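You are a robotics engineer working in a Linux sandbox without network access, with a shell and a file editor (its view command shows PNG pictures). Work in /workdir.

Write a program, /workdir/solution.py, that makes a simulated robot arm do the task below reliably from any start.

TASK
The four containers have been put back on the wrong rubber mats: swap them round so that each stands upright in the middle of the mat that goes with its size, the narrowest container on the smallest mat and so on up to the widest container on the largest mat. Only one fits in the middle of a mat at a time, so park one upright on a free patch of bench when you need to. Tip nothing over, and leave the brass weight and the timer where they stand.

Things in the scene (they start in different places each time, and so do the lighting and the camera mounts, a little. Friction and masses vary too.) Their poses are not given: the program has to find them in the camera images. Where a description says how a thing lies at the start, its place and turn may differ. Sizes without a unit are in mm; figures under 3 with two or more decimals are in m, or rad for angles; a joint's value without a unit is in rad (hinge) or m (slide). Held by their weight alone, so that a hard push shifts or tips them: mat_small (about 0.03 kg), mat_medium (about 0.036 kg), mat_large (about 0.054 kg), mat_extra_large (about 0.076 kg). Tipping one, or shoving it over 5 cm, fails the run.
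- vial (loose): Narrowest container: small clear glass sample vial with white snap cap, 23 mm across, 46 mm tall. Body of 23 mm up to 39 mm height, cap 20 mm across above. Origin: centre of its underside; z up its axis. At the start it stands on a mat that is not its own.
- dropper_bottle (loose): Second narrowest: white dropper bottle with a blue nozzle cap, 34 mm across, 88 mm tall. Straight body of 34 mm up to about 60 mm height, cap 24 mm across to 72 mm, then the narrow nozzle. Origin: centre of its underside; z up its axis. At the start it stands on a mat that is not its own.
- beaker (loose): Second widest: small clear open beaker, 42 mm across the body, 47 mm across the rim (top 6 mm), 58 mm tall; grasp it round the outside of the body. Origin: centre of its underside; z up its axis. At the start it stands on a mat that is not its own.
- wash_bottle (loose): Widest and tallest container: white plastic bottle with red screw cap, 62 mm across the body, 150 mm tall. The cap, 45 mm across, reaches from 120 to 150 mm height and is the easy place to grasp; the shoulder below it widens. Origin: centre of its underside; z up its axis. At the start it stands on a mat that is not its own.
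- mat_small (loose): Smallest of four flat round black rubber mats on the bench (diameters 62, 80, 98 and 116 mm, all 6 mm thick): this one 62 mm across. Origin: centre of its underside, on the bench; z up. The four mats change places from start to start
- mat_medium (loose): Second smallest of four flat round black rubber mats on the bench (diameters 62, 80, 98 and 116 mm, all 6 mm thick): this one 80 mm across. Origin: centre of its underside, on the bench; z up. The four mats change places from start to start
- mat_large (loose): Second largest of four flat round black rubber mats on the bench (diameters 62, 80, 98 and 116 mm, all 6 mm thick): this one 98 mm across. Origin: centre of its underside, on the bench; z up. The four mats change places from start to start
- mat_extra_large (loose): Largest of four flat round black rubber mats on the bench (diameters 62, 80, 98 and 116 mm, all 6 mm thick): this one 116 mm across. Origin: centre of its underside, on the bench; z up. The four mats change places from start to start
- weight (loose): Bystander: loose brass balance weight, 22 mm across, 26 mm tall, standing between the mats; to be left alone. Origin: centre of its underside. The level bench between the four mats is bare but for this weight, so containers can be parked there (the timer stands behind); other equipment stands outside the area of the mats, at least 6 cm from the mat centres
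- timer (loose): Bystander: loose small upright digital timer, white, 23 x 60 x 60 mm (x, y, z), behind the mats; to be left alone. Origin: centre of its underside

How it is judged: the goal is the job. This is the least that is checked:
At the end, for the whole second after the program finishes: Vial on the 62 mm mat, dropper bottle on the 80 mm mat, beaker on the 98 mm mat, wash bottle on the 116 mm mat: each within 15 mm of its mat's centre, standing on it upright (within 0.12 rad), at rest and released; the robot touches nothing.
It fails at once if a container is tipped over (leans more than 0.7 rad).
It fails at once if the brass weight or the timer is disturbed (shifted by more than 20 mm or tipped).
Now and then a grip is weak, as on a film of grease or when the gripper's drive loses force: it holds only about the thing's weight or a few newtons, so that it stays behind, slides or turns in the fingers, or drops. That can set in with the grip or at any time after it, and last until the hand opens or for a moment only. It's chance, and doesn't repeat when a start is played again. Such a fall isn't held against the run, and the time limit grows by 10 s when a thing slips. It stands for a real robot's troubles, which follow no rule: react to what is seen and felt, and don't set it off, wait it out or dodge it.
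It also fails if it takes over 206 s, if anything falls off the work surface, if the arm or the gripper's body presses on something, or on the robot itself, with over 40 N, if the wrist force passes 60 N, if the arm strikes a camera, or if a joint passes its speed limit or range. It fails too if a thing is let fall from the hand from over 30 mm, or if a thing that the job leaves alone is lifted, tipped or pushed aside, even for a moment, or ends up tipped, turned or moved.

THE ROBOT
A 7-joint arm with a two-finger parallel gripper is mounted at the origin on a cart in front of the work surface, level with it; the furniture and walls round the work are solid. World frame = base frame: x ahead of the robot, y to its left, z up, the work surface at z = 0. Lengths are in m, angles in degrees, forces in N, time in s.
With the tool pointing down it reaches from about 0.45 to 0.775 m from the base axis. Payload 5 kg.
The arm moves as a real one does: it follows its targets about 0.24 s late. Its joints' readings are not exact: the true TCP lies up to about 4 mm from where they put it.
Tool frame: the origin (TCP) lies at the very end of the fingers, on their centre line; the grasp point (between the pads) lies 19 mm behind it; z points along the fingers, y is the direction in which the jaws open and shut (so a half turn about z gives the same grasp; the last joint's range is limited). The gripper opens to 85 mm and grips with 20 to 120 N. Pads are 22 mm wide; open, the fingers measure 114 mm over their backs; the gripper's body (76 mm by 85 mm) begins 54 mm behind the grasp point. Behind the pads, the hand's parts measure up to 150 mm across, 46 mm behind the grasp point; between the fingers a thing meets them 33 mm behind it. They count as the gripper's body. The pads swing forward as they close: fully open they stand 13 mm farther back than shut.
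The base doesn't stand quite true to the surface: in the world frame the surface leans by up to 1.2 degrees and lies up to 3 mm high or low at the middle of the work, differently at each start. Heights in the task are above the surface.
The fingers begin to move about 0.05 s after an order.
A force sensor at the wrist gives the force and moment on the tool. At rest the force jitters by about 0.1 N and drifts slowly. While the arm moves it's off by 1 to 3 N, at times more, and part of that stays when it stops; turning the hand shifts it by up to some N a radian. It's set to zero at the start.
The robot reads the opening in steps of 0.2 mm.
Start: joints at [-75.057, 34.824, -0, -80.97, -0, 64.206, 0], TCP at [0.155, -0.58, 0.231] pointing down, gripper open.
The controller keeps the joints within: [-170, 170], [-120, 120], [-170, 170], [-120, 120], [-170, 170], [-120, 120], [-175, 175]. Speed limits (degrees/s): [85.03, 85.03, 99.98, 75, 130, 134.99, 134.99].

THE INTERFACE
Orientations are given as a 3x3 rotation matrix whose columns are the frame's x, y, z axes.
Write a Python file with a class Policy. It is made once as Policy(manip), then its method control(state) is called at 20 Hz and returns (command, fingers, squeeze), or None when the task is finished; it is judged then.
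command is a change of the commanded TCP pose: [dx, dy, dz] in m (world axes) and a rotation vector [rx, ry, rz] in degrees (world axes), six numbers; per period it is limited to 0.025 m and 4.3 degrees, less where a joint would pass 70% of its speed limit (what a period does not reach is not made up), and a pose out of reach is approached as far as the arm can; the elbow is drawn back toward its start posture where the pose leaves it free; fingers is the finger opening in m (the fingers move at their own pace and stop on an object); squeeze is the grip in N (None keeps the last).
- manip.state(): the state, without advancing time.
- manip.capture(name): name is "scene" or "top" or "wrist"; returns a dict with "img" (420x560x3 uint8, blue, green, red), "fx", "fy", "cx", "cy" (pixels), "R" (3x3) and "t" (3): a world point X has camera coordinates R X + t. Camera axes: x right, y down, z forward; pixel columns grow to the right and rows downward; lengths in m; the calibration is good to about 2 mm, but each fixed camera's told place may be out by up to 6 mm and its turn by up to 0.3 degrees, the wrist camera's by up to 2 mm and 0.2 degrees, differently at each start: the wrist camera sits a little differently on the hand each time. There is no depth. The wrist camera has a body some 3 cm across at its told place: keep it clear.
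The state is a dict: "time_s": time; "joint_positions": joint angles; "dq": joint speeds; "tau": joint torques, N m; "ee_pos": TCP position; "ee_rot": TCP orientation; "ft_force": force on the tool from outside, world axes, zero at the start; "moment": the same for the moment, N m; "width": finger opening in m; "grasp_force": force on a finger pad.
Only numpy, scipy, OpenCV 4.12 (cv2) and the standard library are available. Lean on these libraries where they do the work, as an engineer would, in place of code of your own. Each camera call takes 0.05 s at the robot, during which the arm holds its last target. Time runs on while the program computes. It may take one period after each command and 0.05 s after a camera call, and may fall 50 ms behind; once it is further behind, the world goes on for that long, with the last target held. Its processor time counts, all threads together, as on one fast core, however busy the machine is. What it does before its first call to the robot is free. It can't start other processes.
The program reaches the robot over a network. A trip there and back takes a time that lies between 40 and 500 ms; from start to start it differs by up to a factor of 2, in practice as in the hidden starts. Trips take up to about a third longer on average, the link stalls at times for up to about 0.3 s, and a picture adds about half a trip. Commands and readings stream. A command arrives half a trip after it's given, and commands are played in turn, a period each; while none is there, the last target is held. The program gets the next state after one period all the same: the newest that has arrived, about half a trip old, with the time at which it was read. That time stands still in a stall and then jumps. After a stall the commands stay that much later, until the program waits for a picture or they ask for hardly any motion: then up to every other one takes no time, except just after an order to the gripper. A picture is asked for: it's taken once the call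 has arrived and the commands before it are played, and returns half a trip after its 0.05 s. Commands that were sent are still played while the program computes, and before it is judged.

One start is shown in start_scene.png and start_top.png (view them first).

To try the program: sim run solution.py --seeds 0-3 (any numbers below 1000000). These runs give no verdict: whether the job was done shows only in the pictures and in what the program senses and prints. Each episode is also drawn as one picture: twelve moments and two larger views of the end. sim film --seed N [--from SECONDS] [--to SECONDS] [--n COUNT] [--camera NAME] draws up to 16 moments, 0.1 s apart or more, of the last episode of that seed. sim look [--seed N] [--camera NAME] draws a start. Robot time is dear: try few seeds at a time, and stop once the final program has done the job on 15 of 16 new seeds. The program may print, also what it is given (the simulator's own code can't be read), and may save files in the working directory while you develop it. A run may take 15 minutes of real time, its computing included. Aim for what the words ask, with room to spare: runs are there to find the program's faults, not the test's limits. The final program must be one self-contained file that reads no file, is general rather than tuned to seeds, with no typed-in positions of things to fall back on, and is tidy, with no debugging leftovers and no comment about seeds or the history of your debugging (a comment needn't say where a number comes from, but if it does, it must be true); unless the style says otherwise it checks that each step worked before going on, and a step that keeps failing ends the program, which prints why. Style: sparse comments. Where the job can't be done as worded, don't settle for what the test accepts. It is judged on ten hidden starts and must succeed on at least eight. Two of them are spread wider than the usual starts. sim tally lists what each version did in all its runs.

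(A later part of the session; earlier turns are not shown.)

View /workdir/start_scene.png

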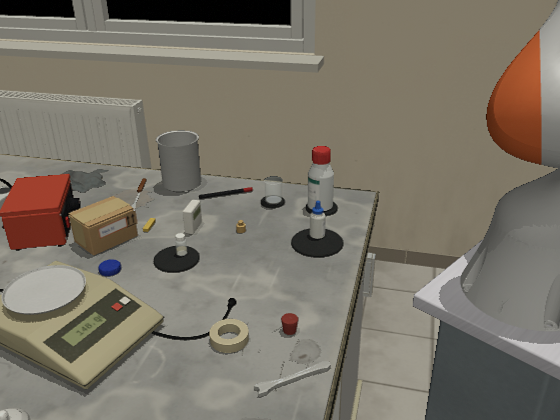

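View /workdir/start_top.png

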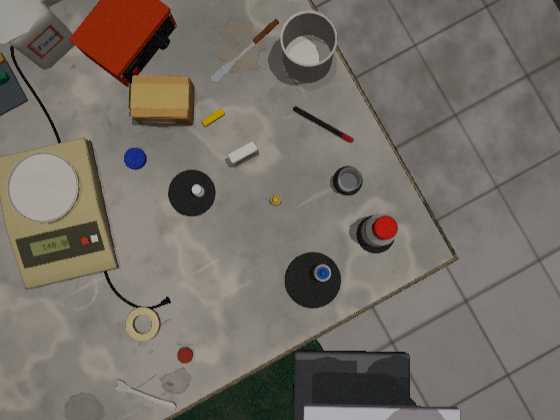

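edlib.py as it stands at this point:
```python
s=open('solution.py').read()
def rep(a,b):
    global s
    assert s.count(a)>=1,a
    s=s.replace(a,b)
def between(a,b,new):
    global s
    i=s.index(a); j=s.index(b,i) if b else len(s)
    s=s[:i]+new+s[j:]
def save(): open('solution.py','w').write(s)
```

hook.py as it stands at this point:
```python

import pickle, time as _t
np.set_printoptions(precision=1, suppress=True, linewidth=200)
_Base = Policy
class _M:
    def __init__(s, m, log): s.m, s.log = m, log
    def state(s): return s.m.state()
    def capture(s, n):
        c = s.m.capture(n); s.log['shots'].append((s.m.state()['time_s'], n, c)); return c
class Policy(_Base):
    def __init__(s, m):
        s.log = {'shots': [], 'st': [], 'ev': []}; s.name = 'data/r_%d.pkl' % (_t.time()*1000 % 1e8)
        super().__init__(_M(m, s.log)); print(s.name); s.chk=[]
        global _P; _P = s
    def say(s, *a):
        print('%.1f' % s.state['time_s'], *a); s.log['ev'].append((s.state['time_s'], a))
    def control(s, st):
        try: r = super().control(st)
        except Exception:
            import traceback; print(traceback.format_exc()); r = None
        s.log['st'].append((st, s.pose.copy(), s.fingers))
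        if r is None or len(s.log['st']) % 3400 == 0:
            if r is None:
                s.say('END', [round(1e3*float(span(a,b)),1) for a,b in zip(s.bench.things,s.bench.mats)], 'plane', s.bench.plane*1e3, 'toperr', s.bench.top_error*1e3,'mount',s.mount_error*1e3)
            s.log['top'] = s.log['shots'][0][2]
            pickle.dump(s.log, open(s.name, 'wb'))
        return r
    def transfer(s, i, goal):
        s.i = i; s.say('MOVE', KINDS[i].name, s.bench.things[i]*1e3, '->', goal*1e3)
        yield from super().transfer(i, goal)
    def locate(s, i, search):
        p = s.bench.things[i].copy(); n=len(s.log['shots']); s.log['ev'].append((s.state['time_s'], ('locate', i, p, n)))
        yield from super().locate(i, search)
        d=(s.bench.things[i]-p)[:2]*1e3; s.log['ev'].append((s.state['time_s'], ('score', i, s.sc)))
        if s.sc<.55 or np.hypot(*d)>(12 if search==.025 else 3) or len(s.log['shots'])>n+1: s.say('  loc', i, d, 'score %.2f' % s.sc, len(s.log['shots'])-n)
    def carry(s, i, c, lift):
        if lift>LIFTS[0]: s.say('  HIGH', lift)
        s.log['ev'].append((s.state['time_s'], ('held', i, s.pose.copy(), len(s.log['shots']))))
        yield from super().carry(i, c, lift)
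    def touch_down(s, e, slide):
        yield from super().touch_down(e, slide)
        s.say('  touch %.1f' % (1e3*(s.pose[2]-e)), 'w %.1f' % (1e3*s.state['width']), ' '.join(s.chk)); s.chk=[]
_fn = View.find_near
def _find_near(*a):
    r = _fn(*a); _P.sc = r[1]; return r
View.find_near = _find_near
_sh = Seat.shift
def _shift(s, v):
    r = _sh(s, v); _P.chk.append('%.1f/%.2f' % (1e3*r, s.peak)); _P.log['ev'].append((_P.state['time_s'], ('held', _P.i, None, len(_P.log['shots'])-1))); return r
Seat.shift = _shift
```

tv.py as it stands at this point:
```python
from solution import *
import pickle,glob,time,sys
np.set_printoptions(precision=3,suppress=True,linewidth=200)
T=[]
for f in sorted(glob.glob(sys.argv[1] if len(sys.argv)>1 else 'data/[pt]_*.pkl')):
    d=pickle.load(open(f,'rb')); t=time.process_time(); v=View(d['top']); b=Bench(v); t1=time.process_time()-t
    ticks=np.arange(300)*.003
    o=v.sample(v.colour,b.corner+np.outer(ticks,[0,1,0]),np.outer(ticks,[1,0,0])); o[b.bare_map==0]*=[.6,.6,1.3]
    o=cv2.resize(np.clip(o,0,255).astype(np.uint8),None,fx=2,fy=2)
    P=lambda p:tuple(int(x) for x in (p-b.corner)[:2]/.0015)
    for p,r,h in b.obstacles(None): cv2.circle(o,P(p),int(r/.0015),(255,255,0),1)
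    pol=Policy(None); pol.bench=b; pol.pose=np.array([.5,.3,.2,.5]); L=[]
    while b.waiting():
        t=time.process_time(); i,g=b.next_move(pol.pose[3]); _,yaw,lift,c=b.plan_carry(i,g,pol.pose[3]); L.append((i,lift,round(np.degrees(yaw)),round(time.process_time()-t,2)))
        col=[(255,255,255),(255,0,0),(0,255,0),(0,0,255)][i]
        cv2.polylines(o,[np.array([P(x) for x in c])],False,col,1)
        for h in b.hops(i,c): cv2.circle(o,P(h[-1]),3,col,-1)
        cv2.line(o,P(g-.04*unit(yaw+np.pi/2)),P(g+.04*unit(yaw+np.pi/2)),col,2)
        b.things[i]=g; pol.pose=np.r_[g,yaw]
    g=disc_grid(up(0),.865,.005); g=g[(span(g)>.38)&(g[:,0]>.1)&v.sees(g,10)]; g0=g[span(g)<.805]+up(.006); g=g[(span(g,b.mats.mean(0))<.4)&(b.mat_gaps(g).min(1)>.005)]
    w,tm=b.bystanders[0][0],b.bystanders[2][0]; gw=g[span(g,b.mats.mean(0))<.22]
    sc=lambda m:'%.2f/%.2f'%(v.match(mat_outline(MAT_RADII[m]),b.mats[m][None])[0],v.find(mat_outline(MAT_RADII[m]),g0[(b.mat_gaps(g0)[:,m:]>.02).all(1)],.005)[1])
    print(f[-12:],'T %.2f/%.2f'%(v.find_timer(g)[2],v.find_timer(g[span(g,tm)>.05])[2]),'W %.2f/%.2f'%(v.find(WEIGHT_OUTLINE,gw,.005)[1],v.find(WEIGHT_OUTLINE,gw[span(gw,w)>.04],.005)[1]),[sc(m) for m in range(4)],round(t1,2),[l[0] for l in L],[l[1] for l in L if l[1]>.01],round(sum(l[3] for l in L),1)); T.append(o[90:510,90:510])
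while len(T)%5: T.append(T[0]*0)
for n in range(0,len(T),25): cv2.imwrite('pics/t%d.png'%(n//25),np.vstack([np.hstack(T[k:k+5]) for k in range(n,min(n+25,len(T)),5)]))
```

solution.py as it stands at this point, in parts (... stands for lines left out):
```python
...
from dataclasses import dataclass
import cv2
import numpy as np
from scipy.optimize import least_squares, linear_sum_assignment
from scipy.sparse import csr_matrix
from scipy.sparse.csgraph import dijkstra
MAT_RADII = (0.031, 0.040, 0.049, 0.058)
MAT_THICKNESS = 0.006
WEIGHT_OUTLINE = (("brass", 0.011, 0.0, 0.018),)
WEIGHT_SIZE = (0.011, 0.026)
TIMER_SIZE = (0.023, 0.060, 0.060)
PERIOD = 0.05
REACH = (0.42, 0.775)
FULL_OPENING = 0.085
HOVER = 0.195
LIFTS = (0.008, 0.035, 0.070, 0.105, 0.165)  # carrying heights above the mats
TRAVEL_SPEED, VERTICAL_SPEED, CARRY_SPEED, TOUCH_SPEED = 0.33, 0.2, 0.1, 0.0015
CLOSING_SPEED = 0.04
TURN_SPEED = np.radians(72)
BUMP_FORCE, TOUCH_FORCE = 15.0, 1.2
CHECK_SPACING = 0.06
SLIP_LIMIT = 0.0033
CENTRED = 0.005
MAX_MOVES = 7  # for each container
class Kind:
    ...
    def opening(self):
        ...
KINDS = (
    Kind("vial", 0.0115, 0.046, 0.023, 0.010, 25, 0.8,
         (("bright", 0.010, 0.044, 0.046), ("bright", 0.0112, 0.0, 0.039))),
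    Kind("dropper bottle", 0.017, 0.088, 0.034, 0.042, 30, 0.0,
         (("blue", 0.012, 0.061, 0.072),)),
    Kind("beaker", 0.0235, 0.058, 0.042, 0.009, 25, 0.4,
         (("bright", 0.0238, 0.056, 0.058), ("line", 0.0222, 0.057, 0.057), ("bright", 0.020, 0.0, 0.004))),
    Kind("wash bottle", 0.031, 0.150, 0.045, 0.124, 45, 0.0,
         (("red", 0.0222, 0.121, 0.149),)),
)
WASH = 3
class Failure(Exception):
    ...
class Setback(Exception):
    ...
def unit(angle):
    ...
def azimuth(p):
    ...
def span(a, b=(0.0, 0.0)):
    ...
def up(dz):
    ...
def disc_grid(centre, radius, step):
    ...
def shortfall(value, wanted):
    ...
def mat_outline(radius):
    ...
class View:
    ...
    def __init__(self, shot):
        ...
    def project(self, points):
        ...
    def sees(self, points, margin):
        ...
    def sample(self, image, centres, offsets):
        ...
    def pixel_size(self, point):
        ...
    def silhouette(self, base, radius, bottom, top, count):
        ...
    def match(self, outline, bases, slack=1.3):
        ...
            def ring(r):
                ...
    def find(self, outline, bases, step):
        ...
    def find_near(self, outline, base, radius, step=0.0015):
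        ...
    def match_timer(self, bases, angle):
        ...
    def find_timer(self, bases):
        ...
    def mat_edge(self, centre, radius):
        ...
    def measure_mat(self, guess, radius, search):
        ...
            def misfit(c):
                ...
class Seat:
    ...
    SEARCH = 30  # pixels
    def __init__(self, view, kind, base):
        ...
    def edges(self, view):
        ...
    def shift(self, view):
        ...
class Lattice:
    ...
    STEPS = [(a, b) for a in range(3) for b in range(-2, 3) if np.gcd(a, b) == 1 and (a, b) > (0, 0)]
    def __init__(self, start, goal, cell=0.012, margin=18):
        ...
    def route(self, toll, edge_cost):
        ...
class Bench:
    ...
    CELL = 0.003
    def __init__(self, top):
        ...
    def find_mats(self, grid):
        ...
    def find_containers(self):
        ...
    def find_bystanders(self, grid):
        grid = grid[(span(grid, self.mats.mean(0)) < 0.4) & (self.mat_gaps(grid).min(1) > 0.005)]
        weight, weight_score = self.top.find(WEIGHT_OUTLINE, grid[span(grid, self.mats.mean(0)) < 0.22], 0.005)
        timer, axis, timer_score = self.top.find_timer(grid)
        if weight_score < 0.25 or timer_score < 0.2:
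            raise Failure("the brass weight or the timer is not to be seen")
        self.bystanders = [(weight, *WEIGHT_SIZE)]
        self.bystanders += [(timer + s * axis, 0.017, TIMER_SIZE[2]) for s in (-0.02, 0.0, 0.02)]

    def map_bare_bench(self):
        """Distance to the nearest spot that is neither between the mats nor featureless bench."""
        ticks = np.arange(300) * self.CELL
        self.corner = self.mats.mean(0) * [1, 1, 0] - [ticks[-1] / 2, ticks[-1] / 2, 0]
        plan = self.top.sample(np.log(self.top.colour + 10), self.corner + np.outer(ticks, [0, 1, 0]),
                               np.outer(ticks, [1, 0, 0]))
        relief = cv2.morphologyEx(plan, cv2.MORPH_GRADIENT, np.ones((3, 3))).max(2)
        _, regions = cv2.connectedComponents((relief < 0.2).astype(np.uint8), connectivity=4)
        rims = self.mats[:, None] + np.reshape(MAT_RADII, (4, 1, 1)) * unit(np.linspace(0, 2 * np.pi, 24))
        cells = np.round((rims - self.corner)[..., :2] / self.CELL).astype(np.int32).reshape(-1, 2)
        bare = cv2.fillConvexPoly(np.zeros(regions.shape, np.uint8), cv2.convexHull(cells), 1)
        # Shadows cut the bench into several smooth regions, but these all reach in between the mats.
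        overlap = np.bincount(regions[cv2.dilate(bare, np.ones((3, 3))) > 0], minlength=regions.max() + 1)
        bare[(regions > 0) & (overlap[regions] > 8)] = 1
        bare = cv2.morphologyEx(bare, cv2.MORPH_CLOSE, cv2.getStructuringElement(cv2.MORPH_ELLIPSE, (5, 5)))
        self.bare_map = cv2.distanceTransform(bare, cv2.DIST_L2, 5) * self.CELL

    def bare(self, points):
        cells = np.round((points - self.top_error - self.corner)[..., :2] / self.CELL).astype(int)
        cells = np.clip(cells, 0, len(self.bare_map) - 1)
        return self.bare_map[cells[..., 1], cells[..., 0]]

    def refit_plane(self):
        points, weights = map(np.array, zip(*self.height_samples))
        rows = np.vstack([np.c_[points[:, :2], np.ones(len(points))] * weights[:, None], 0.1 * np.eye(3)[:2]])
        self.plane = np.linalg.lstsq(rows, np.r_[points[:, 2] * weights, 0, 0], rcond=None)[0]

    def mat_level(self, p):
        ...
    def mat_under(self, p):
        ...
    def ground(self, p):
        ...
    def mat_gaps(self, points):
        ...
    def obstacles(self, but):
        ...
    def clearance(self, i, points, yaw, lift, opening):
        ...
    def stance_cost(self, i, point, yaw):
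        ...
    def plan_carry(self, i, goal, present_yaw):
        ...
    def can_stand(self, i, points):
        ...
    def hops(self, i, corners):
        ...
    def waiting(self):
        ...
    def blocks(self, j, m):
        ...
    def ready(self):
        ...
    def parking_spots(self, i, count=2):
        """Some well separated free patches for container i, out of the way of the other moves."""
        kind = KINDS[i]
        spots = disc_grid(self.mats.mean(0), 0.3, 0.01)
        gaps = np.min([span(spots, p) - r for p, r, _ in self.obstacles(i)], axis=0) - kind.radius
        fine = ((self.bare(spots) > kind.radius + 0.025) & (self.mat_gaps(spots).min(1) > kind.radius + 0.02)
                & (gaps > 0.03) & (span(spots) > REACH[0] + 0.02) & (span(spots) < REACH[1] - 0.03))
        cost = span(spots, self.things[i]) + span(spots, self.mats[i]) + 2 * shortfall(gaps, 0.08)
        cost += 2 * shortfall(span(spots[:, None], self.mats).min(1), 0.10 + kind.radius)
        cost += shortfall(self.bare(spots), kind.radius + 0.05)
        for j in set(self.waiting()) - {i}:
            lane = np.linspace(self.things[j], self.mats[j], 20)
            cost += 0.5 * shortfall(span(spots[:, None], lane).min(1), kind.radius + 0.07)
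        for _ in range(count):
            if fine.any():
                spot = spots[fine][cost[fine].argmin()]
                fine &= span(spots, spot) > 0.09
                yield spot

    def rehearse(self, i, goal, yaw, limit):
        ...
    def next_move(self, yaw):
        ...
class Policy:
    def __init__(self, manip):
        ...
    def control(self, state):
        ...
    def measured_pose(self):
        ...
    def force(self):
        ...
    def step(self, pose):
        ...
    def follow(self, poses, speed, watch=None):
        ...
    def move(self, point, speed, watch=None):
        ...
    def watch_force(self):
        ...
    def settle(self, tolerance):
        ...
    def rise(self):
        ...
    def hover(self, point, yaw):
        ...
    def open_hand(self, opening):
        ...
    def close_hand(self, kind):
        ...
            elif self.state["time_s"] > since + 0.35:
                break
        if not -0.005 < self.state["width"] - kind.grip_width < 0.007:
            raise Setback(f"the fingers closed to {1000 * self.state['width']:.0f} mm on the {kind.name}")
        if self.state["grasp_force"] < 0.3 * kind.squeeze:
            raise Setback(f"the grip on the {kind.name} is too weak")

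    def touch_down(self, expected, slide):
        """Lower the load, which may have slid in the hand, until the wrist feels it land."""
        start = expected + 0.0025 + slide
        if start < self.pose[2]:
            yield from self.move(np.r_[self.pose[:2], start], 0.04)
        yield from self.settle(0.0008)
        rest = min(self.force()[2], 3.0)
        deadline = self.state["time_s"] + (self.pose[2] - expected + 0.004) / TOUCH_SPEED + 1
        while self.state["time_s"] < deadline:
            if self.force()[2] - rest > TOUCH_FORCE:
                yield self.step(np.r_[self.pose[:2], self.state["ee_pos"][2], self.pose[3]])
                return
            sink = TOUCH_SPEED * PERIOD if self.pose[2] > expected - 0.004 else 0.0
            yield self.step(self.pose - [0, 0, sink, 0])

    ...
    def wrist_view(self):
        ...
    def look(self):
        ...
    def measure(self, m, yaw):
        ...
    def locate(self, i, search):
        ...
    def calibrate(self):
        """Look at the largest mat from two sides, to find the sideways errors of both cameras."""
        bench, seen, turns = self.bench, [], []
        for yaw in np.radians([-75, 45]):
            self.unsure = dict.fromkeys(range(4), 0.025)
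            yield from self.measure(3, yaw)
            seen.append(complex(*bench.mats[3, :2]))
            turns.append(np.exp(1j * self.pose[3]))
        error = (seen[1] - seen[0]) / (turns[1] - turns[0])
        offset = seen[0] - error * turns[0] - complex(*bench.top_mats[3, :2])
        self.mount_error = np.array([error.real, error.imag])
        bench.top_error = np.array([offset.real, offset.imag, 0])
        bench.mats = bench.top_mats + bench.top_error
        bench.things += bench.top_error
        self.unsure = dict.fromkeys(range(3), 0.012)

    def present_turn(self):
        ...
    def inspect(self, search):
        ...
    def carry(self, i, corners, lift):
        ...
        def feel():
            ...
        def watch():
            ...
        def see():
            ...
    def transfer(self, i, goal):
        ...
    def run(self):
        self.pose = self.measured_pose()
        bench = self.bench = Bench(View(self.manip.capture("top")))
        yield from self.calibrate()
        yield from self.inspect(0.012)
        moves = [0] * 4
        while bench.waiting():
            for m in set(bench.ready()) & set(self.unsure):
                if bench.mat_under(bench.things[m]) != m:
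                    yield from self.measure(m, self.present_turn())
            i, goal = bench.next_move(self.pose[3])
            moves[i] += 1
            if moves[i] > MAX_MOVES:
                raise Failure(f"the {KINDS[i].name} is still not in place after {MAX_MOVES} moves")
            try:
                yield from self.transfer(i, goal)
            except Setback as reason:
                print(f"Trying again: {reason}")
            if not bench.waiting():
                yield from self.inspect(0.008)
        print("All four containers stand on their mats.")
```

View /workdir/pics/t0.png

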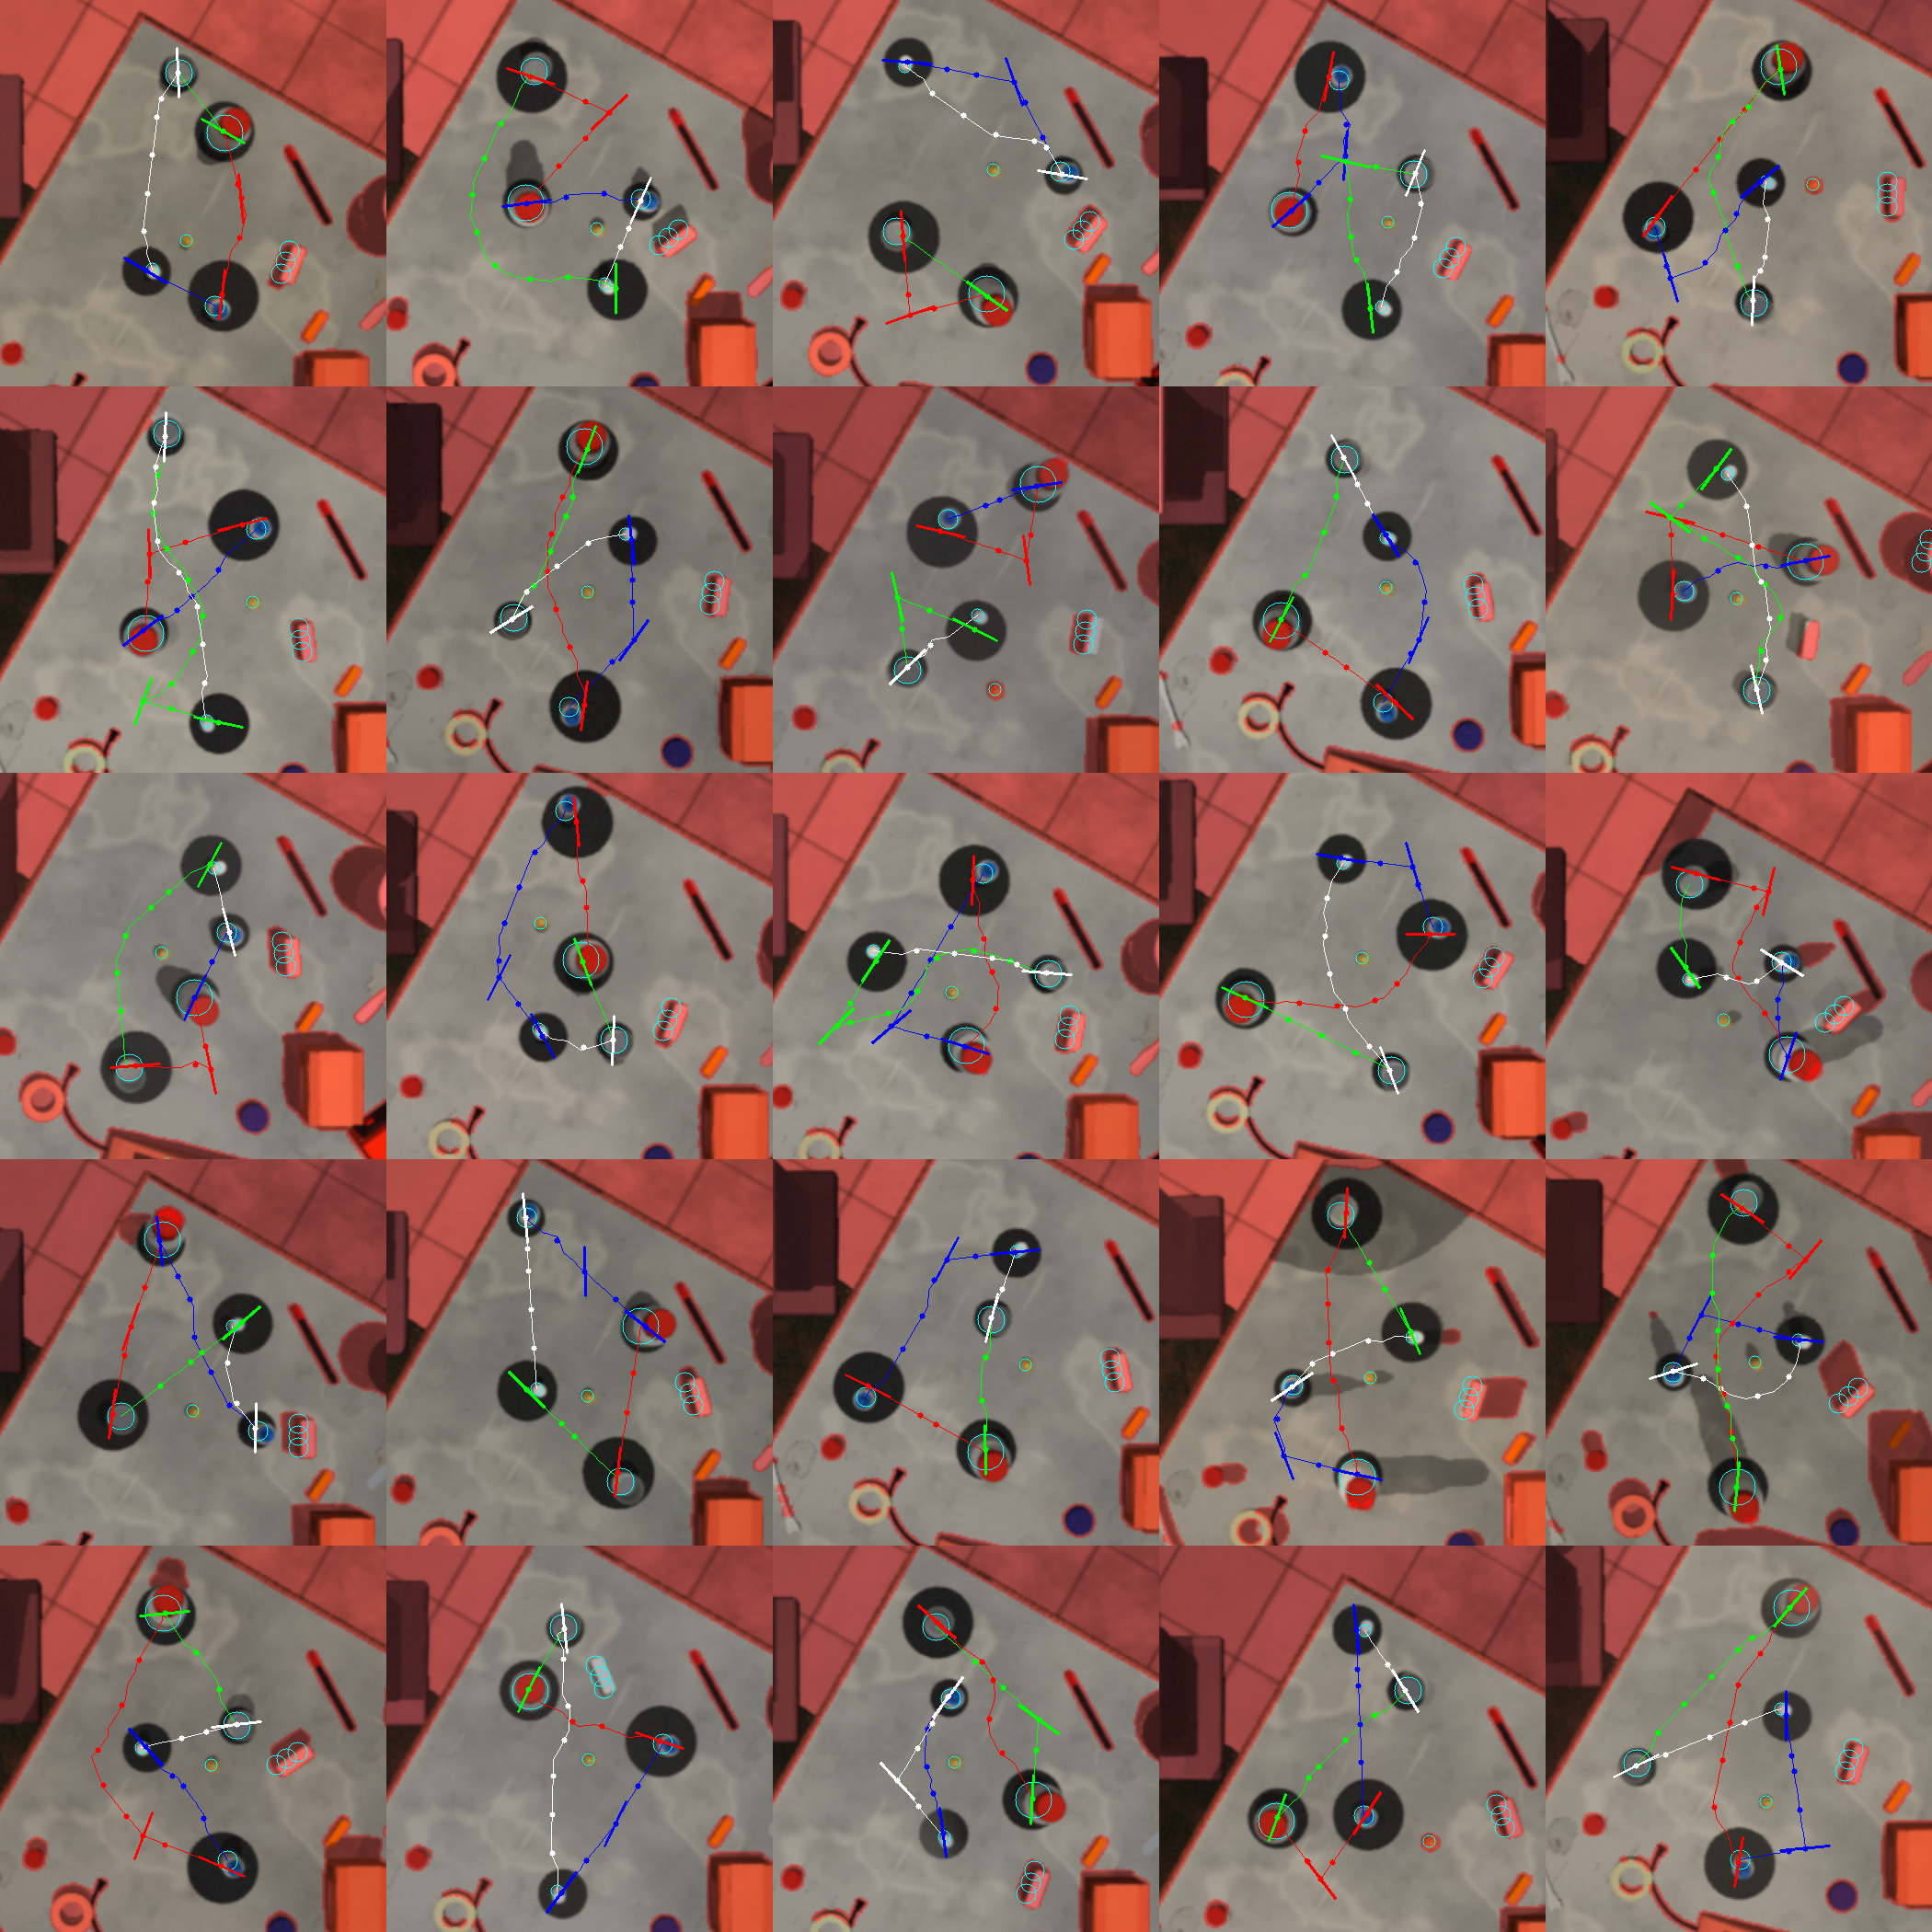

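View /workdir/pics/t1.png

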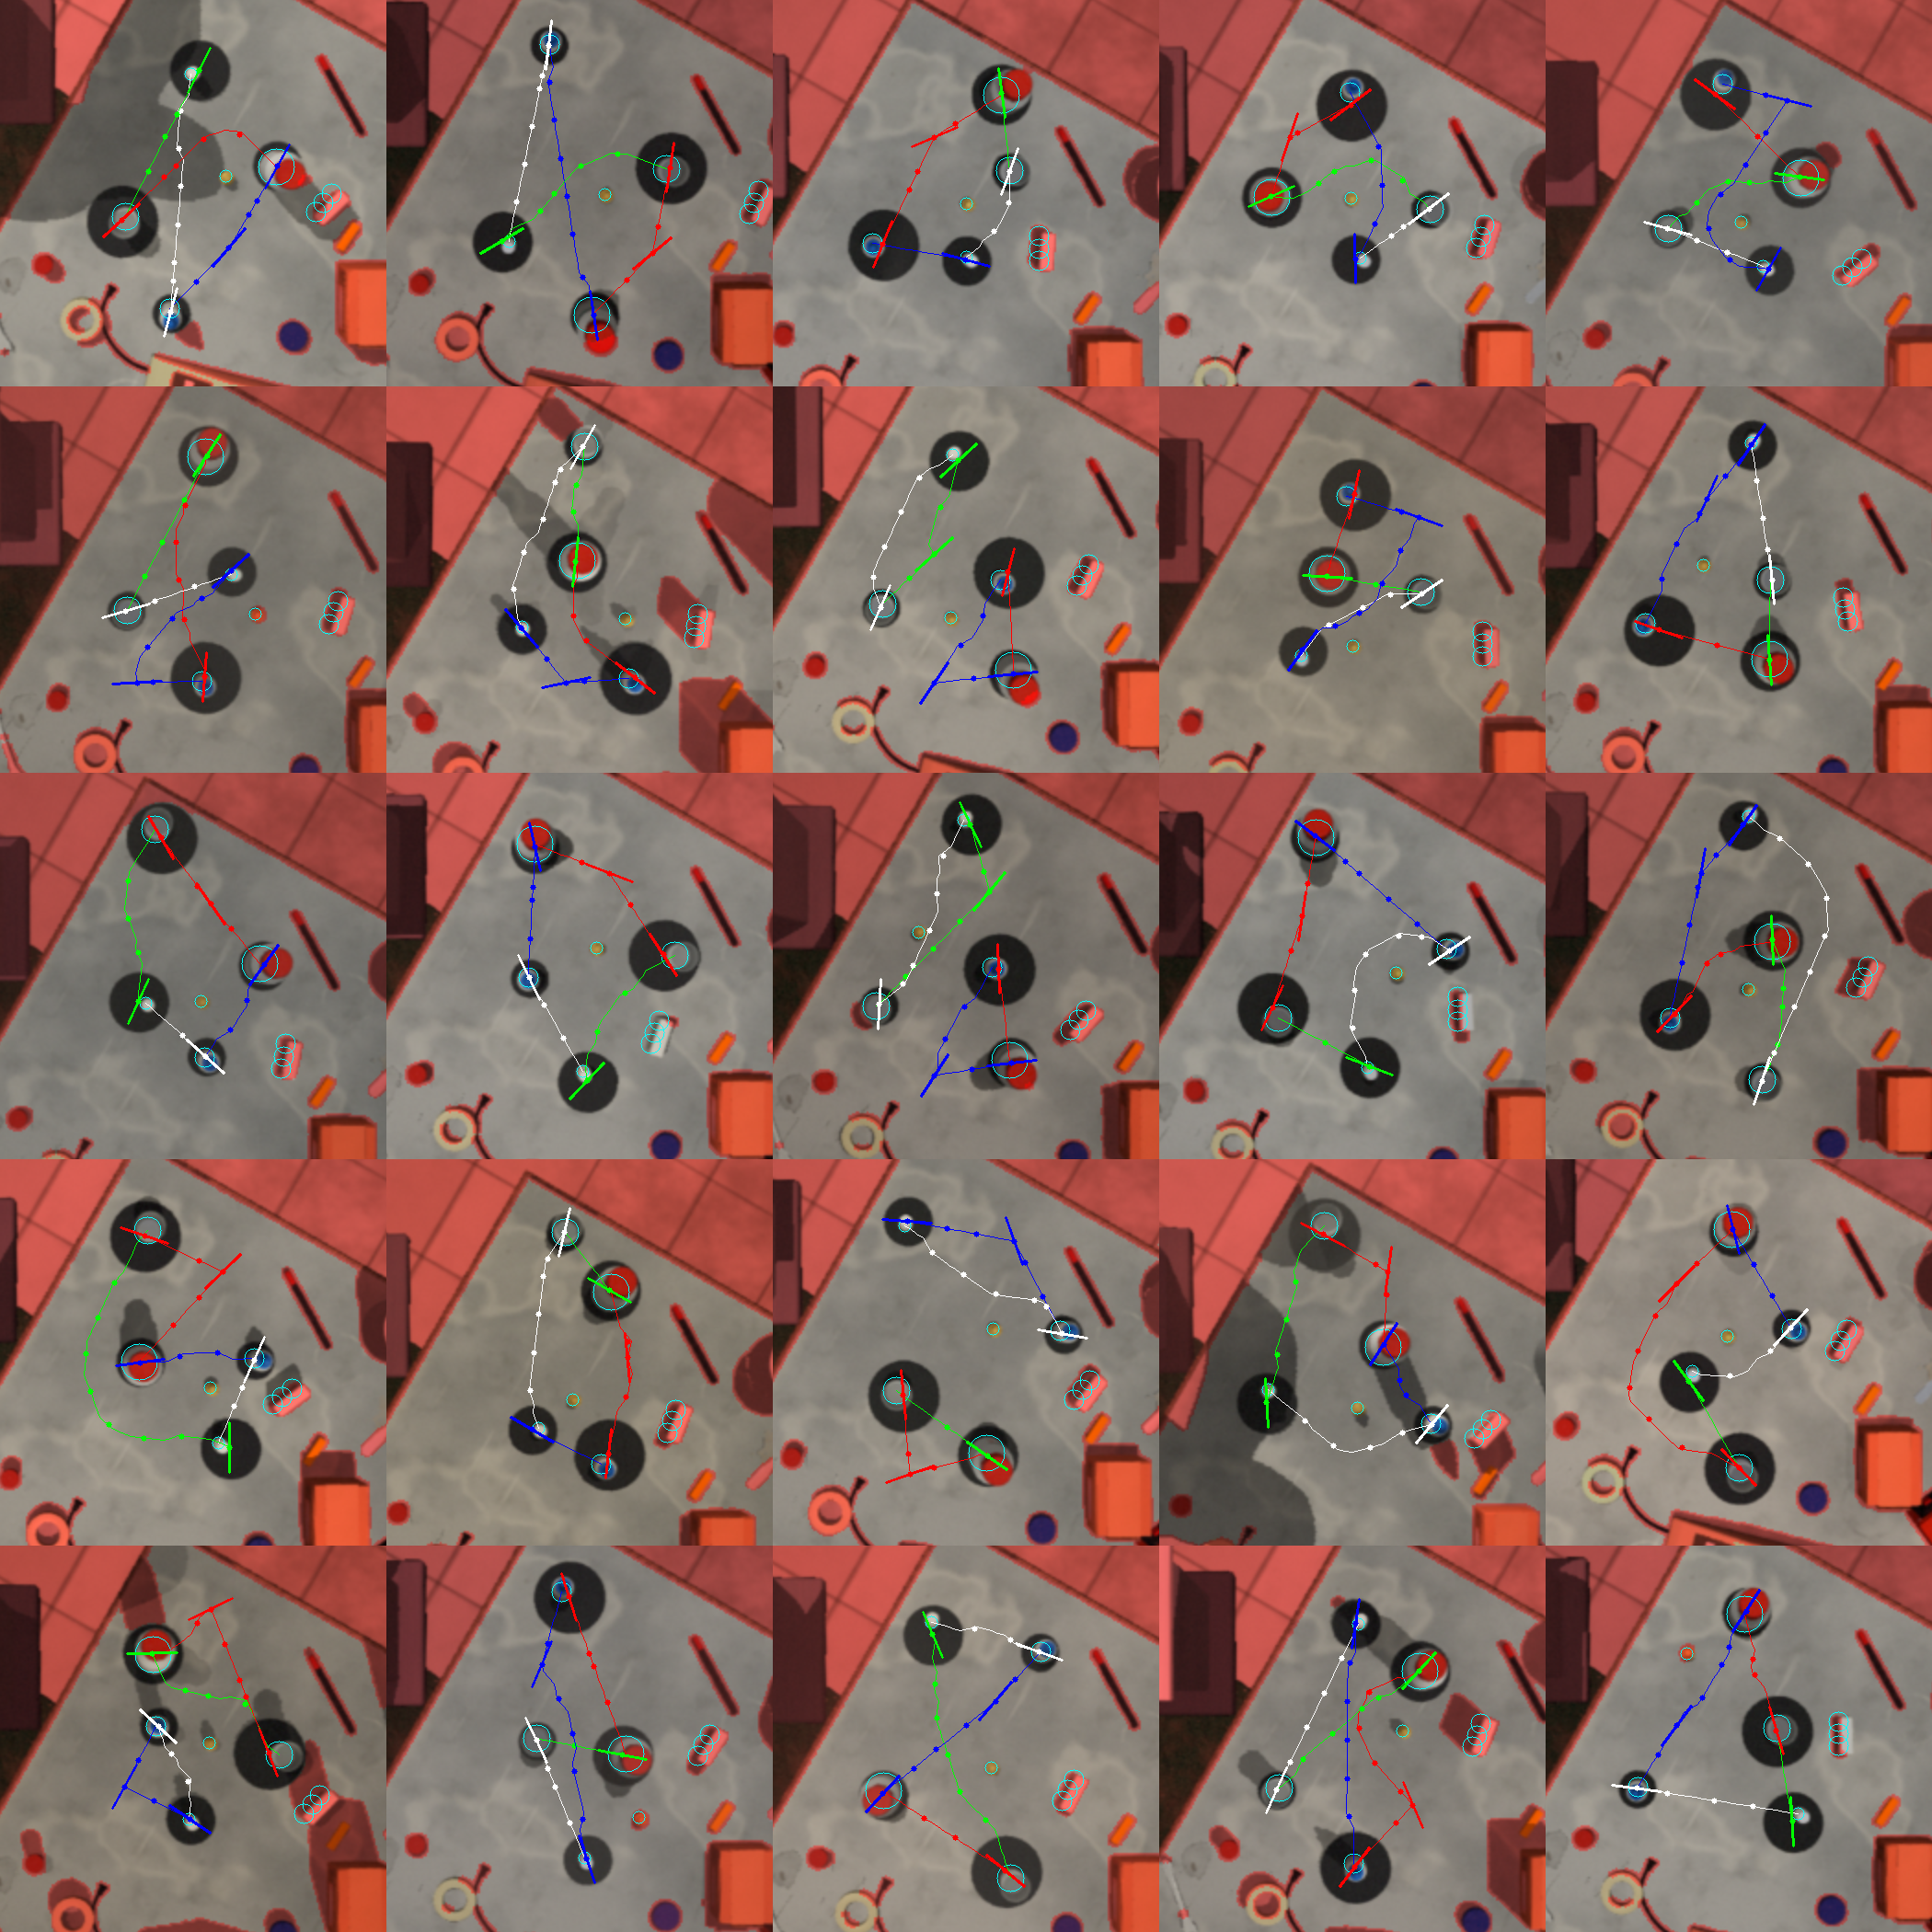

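```bash
cd /workdir; cat > ed.py <<'E'
from edlib import *
between('        timer, axis, timer_score = self.top','    def map_bare','''        if weight_score < 0.25:
            raise Failure("the brass weight is not to be seen")
        self.bystanders = [(weight, *WEIGHT_SIZE)]
        # Other white things can pass for the timer, so every good match is kept clear of.
        for good in (0.2, 0.55, 0.55):
            timer, axis, score = self.top.find_timer(grid)
            if score < good:
                break
            self.bystanders += [(timer + s * axis, 0.017, TIMER_SIZE[2]) for s in (-0.02, 0.0, 0.02)]
            grid = grid[span(grid, timer) > 0.05]
        if len(self.bystanders) == 1:
            raise Failure("the timer is not to be seen")

''')
between('        bare = cv2.fillConvexPoly(','    def refit_plane','''        between = cv2.fillConvexPoly(np.zeros(regions.shape, np.uint8), cv2.convexHull(cells), 1)
        # Shadows cut the bench into several smooth regions, but these all reach in between the mats.
        overlap = np.bincount(regions[cv2.dilate(between, np.ones((3, 3))) > 0], minlength=regions.max() + 1)
        smooth = (regions > 0) & (overlap[regions] > 8)
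        # In shadow the bench's edge may not show, so nothing is parked there.
        lit = plan.mean(2) > np.percentile(plan.mean(2)[between > 0], 80) - 0.3
        kernel = cv2.getStructuringElement(cv2.MORPH_ELLIPSE, (5, 5))
        self.bare_maps = [
            self.CELL * cv2.distanceTransform(cv2.morphologyEx(between | mask, cv2.MORPH_CLOSE, kernel), cv2.DIST_L2, 5)
            for mask in (smooth, smooth & lit)]

    def bare(self, points, lit=False):
        distances = self.bare_maps[lit]
        cells = np.round((points - self.top_error - self.corner)[..., :2] / self.CELL).astype(int)
        cells = np.clip(cells, 0, len(distances) - 1)
        return distances[cells[..., 1], cells[..., 0]]

''')
rep("fine = ((self.bare(spots) > kind.radius + 0.025) & (self.mat_gaps","fine = ((self.bare(spots, lit=True) > kind.radius + 0.025) & (self.mat_gaps")
rep('''        yield from self.inspect(0.012)
''','''        yield from self.inspect(0.012)
        measured = [m for m in range(4) if m not in self.unsure]
        bench.top_error = (bench.mats - bench.top_mats)[measured].mean(0) * [1, 1, 0]
''')
rep("        self.unsure = dict.fromkeys(range(3), 0.012)","        self.unsure = dict.fromkeys(range(3), 0.012)")
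save()
h=open('hook.py').read()
h=h.replace("yield from super().carry(i, c, lift)","return (yield from super().carry(i, c, lift))").replace("search==.025","search==.012")
h=h.replace("    def touch_down","    def measure(s,m,y):\n        p=s.bench.mats[m].copy()\n        yield from super().measure(m,y)\n        if m<3 or s.state['time_s']>12: s.say('  measure',m,(s.bench.mats[m]-p)[:2]*1e3)\n    def touch_down")
open('hook.py','w').write(h)
E
python3 ed.py; sed -i 's/b.bare_map==0/b.bare_maps[1]==0/' tv.py;  OMP_NUM_THREADS=1 python3 tv.py 'data/*.pkl' | cut -c1-13,90- | awk '{printf "%s | ", $0} NR%2==0{print ""}'; cat solution.py hook.py > dev.py; sim run dev.py --seeds 20,23,24,25
```

```text
15058280.pkl  0.36 [3, 2, 0, 1, 3] [] 1.6 | 15058412.pkl  0.45 [3, 1, 0, 2, 3] [] 1.6 | 
15059519.pkl  0.35 [3, 2, 3, 1, 0, 1] [] 1.6 | 15059858.pkl  0.36 [1, 3, 1, 2, 0, 2] [] 1.6 | 
15065932.pkl  0.36 [1, 3, 2, 0, 1] [] 1.9 | 15066440.pkl  0.37 [3, 1, 3, 2, 0, 2] [] 1.7 | 
15068026.pkl  0.37 [1, 3, 2, 0, 1] [] 1.9 | 15068203.pkl  0.36 [3, 1, 3, 2, 0, 2] [] 1.6 | 
73861671.pkl  0.38 [1, 3, 2, 0, 1] [] 1.6 | 73882641.pkl  0.41 [3, 1, 3, 2, 0, 2] [0.035] 2.1 | 
73952823.pkl  0.34 [3, 1, 0, 2, 3] [] 1.6 | 73993324.pkl  0.37 [1, 3, 2, 0, 1] [] 1.6 | 
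74469825.pkl  0.43 [1, 3, 1, 2, 0, 2] [] 1.5 | 74591359.pkl  0.35 [1, 3, 2, 0, 1] [] 1.9 | 
74725999.pkl  0.36 [3, 1, 0, 2, 3] [] 1.6 | 74759988.pkl  0.41 [3, 1, 0, 2, 3] [] 1.8 | 
75068536.pkl  0.37 [1, 0, 2, 3, 1] [] 1.8 | 75251192.pkl  0.39 [1, 3, 2, 0, 1] [] 1.9 | 
75412027.pkl  0.38 [1, 0, 2, 3, 1] [] 1.8 | 75417747.pkl  0.46 [1, 0, 1, 3, 2, 3] [] 2.3 | 
75734575.pkl  0.4 [3, 2, 0, 1, 3] [] 1.7 | 75897263.pkl  0.38 [1, 3, 2, 0, 1] [] 1.7 | 
76046490.pkl  0.37 [0, 1, 0, 2, 3, 2] [] 2.1 | 76116547.pkl  0.39 [3, 2, 0, 1, 3] [] 1.9 | 
76340231.pkl  0.41 [1, 3, 2, 0, 1] [] 1.9 | 76576424.pkl  0.41 [1, 0, 2, 3, 1] [] 1.9 | 
76675552.pkl  0.41 [3, 1, 0, 2, 3] [] 2.2 | 76758479.pkl  0.41 [3, 2, 0, 1, 3] [] 1.8 | 
76976396.pkl  0.39 [3, 2, 0, 1, 3] [] 1.6 | 77228632.pkl  0.4 [1, 3, 2, 0, 1] [] 1.9 | 
77322400.pkl  0.4 [1, 3, 2, 0, 1] [] 2.0 | 77391177.pkl  0.44 [1, 3, 2, 0, 1] [] 1.6 | 
77605309.pkl  0.4 [1, 3, 1, 2, 0, 2] [] 1.8 | 77851943.pkl  0.39 [1, 3, 2, 0, 1] [] 1.8 | 
77941735.pkl  0.36 [1, 3, 2, 0, 1] [] 1.7 | 78014992.pkl  0.34 [3, 1, 0, 2, 3] [] 1.7 | 
78213398.pkl  0.34 [3, 1, 0, 2, 3] [] 1.8 | 78431566.pkl  0.39 [1, 3, 1, 2, 0, 2] [0.035, 0.035] 2.2 | 
78546792.pkl  0.35 [3, 1, 0, 2, 3] [] 1.8 | 78617459.pkl  0.39 [1, 3, 2, 0, 1] [] 2.4 | 
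15723281.pkl  0.39 [3, 1, 0, 2, 3] [] 1.7 | 15723291.pkl  0.34 [3, 2, 0, 1, 3] [] 1.6 | 
15723321.pkl  0.33 [3, 2, 3, 1, 0, 1] [] 1.7 | 16355585.pkl  0.36 [3, 1, 0, 2, 3] [] 1.7 | 
16355972.pkl  0.34 [3, 1, 0, 2, 3] [] 1.5 | 16356135.pkl  0.35 [1, 0, 1, 3, 2, 3] [] 1.4 | 
16356159.pkl  0.33 [1, 3, 2, 0, 1] [] 1.8 | 15245960.pkl  0.32 [1, 0, 2, 3, 1] [] 2.0 | 
15246252.pkl  0.33 [3, 2, 0, 1, 3] [] 1.9 | 15253684.pkl  0.35 [1, 0, 2, 3, 1] [] 1.7 | 
15256605.pkl  0.34 [1, 3, 2, 0, 1] [] 2.0 | seed 20: ran (114.84 s, 1.75 s of it while the program computed)
  peaks (forces smoothed over 0.04 s; joint_speed as a share of its limit): {'wrist_N': 32.02, 'joint_speed': 0.49}
  printed:
    data/r_17164275.pkl
    14.0 MOVE wash bottle [577.8 146.3   8.2] -> [587.6  22.9   6.2]
    26.4   touch 1.1 w 44.3 0.0/0.77 0.0/0.82 1.3/0.78
    29.4   measure 1 [-2.7 -0.2]
    29.4 MOVE dropper bottle [657.1 270.2   6.6] -> [578.1 141.2   7.1]
    Trying again: the grip on the dropper bottle is too weak
    37.9 MOVE dropper bottle [657.1 270.1   5.9] -> [578.1 141.2   7.1]
    50.3   touch -0.5 w 32.1 0.0/1.00 0.0/0.92 0.0/0.91 0.0/0.99
    52.3 MOVE vial [391.9 216.9   6. ] -> [658.3 271.1   5.9]
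    68.8   touch 3.2 w 21.7 0.0/0.91 0.0/0.87 0.0/0.85 0.0/0.90 0.0/0.84 0.0/1.01
    71.0 MOVE beaker [483.1 -51.6   8.2] -> [389.7 237.5   4.8]
    89.9   touch -3.0 w 41.5 0.0/0.92 0.0/0.47 0.0/0.62 0.0/0.67 0.0/0.90
    92.0 MOVE wash bottle [587.3  22.9   1.5] -> [481.8 -38.1   7.8]
    104.5   touch -1.5 w 44.3 0.0/0.82 0.0/0.86 0.0/0.87
    All four containers stand on their mats.
    113.1 END [1.2, 0.1, 0.8, 0.5] plane [  5.9 -11.4   4.6] toperr [4.3 6.6 0. ] mount [-0.8 -0.7]
seed 23: ran (113.18 s, 1.56 s of it while the program computed)
  peaks (forces smoothed over 0.04 s; joint_speed as a share of its limit): {'wrist_N': 13.91, 'joint_speed': 0.5}
  printed:
    data/r_17164275.pkl
    13.4 MOVE dropper bottle [450.1 183.3   8.9] -> [399.3 281.7   9.4]
    26.0   touch -0.2 w 31.8 0.0/0.99 0.0/0.99 0.0/0.99
    28.0 MOVE vial [503.6 336.4   8.3] -> [453.7 182.2   7.9]
    41.9   touch -0.1 w 21.9 1.3/0.77 0.0/0.60 1.3/0.53 1.3/0.63
    44.0 MOVE dropper bottle [399.6 281.6   2.2] -> [505.  334.7   7.5]
    55.7   touch 0.5 w 31.8 0.0/0.99 0.0/0.99 0.0/0.99
    57.6 MOVE wash bottle [445.6  66.6  10.1] -> [539.4  -8.3   8.4]
    69.3   touch 0.8 w 44.1 0.0/0.99 0.0/0.98 0.0/0.97
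    70.9 MOVE beaker [651.3 230.3   9.8] -> [444.9  63.   12. ]
    87.3   touch -0.6 w 41.5 0.0/0.93 1.3/0.47 0.0/0.57 0.0/0.56 0.0/0.89
    89.5 MOVE wash bottle [539.1  -8.5   5.2] -> [633.4 227.1  10.2]
    104.7   touch 0.6 w 44.3 0.0/0.98 0.0/0.94 0.0/0.93 0.0/0.92 0.0/0.94
    All four containers stand on their mats.
    111.4 END [1.7, 0.9, 0.3, 0.5] plane [10.4 -9.9  5.3] toperr [1.7 3.5 0. ] mount [-1.2 -1.4]
seed 24: stopped at 76.88 s: the arm or the gripper's body pressed on something with over 40 N (gripper body on beaker_c11) (76.88 s, 1.93 s of it while the program computed)
  peaks (forces smoothed over 0.04 s; joint_speed as a share of its limit): {'wrist_N': 18.96, 'joint_speed': 0.49}
  printed:
    data/r_17164526.pkl
    14.9   loc 3 [ 0.7 -0.9] score 0.50 1
    14.9 MOVE dropper bottle [376.5 245.5   3.3] -> [418.9 138.1   5.8]
    22.4   touch 0.2 w 32.1 0.0/0.98
    Trying again: the grip on the dropper bottle gave way
    24.4 MOVE dropper bottle [376.3 244.9   3.3] -> [418.9 138.1   5.9]
    37.2   touch -1.4 w 32.1 0.0/0.99 0.0/0.99 0.0/0.99
    39.3 MOVE wash bottle [522.4  41.6   4.6] -> [387.5 261.3   3.3]
    52.2   touch 3.0 w 44.3 0.0/0.97 0.0/0.98 0.0/0.98 0.0/0.98 0.0/0.97
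    55.9   measure 1 [-2.2 -0.1]
    55.9 MOVE dropper bottle [419.6 137.9  -2.4] -> [520.3  42.1   0.6]
    68.5   touch 0.4 w 32.1 0.0/0.99 0.0/0.98 0.0/0.98
    70.5 MOVE beaker [531.2 366.8   4.3] -> [618.4  98.    4.6]
seed 25: ran (101.38 s, 1.7 s of it while the program computed)
  peaks (forces smoothed over 0.04 s; joint_speed as a share of its limit): {'wrist_N': 11.87, 'joint_speed': 0.49}
  printed:
    data/r_17164605.pkl
    13.1 MOVE wash bottle [587.7 300.3   6.2] -> [611.  114.4   6.1]
    26.0   touch 0.9 w 44.1 0.0/1.00 0.0/1.00 0.0/0.91 0.0/0.91
    29.2   measure 1 [0.5 2.6]
    29.2 MOVE dropper bottle [541.  206.3   6.5] -> [584.8 301.6   8.3]
    Trying again: the grip on the dropper bottle is too weak
    36.6 MOVE dropper bottle [541. 206.   7.] -> [584.8 301.6   8.3]
    47.4   touch -0.6 w 31.8 0.0/1.00 0.0/1.00
    49.3 MOVE vial [425.9 127.5   7.3] -> [541.6 208.8   6.5]
    63.2   touch -0.6 w 21.7 0.0/0.96 0.0/0.72 0.0/1.00
    65.4 MOVE beaker [551.6   2.3   6.2] -> [435.7 138.6   9.3]
    79.2   touch -0.5 w 41.5 0.0/0.82 0.0/0.38 0.0/0.91
    81.2 MOVE wash bottle [611.  114.6  -0.1] -> [562.6  11.2   6.9]
    92.9   touch 1.0 w 44.1 0.0/0.95 0.0/0.93 0.0/0.96
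    All four containers stand on their mats.
    99.8 END [0.6, 0.1, 0.6, 0.2] plane [-10.9  -0.7  12.6] toperr [8.2 1.6 0. ] mount [-0.7  0.8]
seed 20 drawn, picture: /workdir/pics/film_55_20.png
seed 23 drawn, picture: /workdir/pics/film_55_23.png
seed 24 drawn, picture: /workdir/pics/film_55_24.png
seed 25 drawn, picture: /workdir/pics/film_55_25.png
4 run
```

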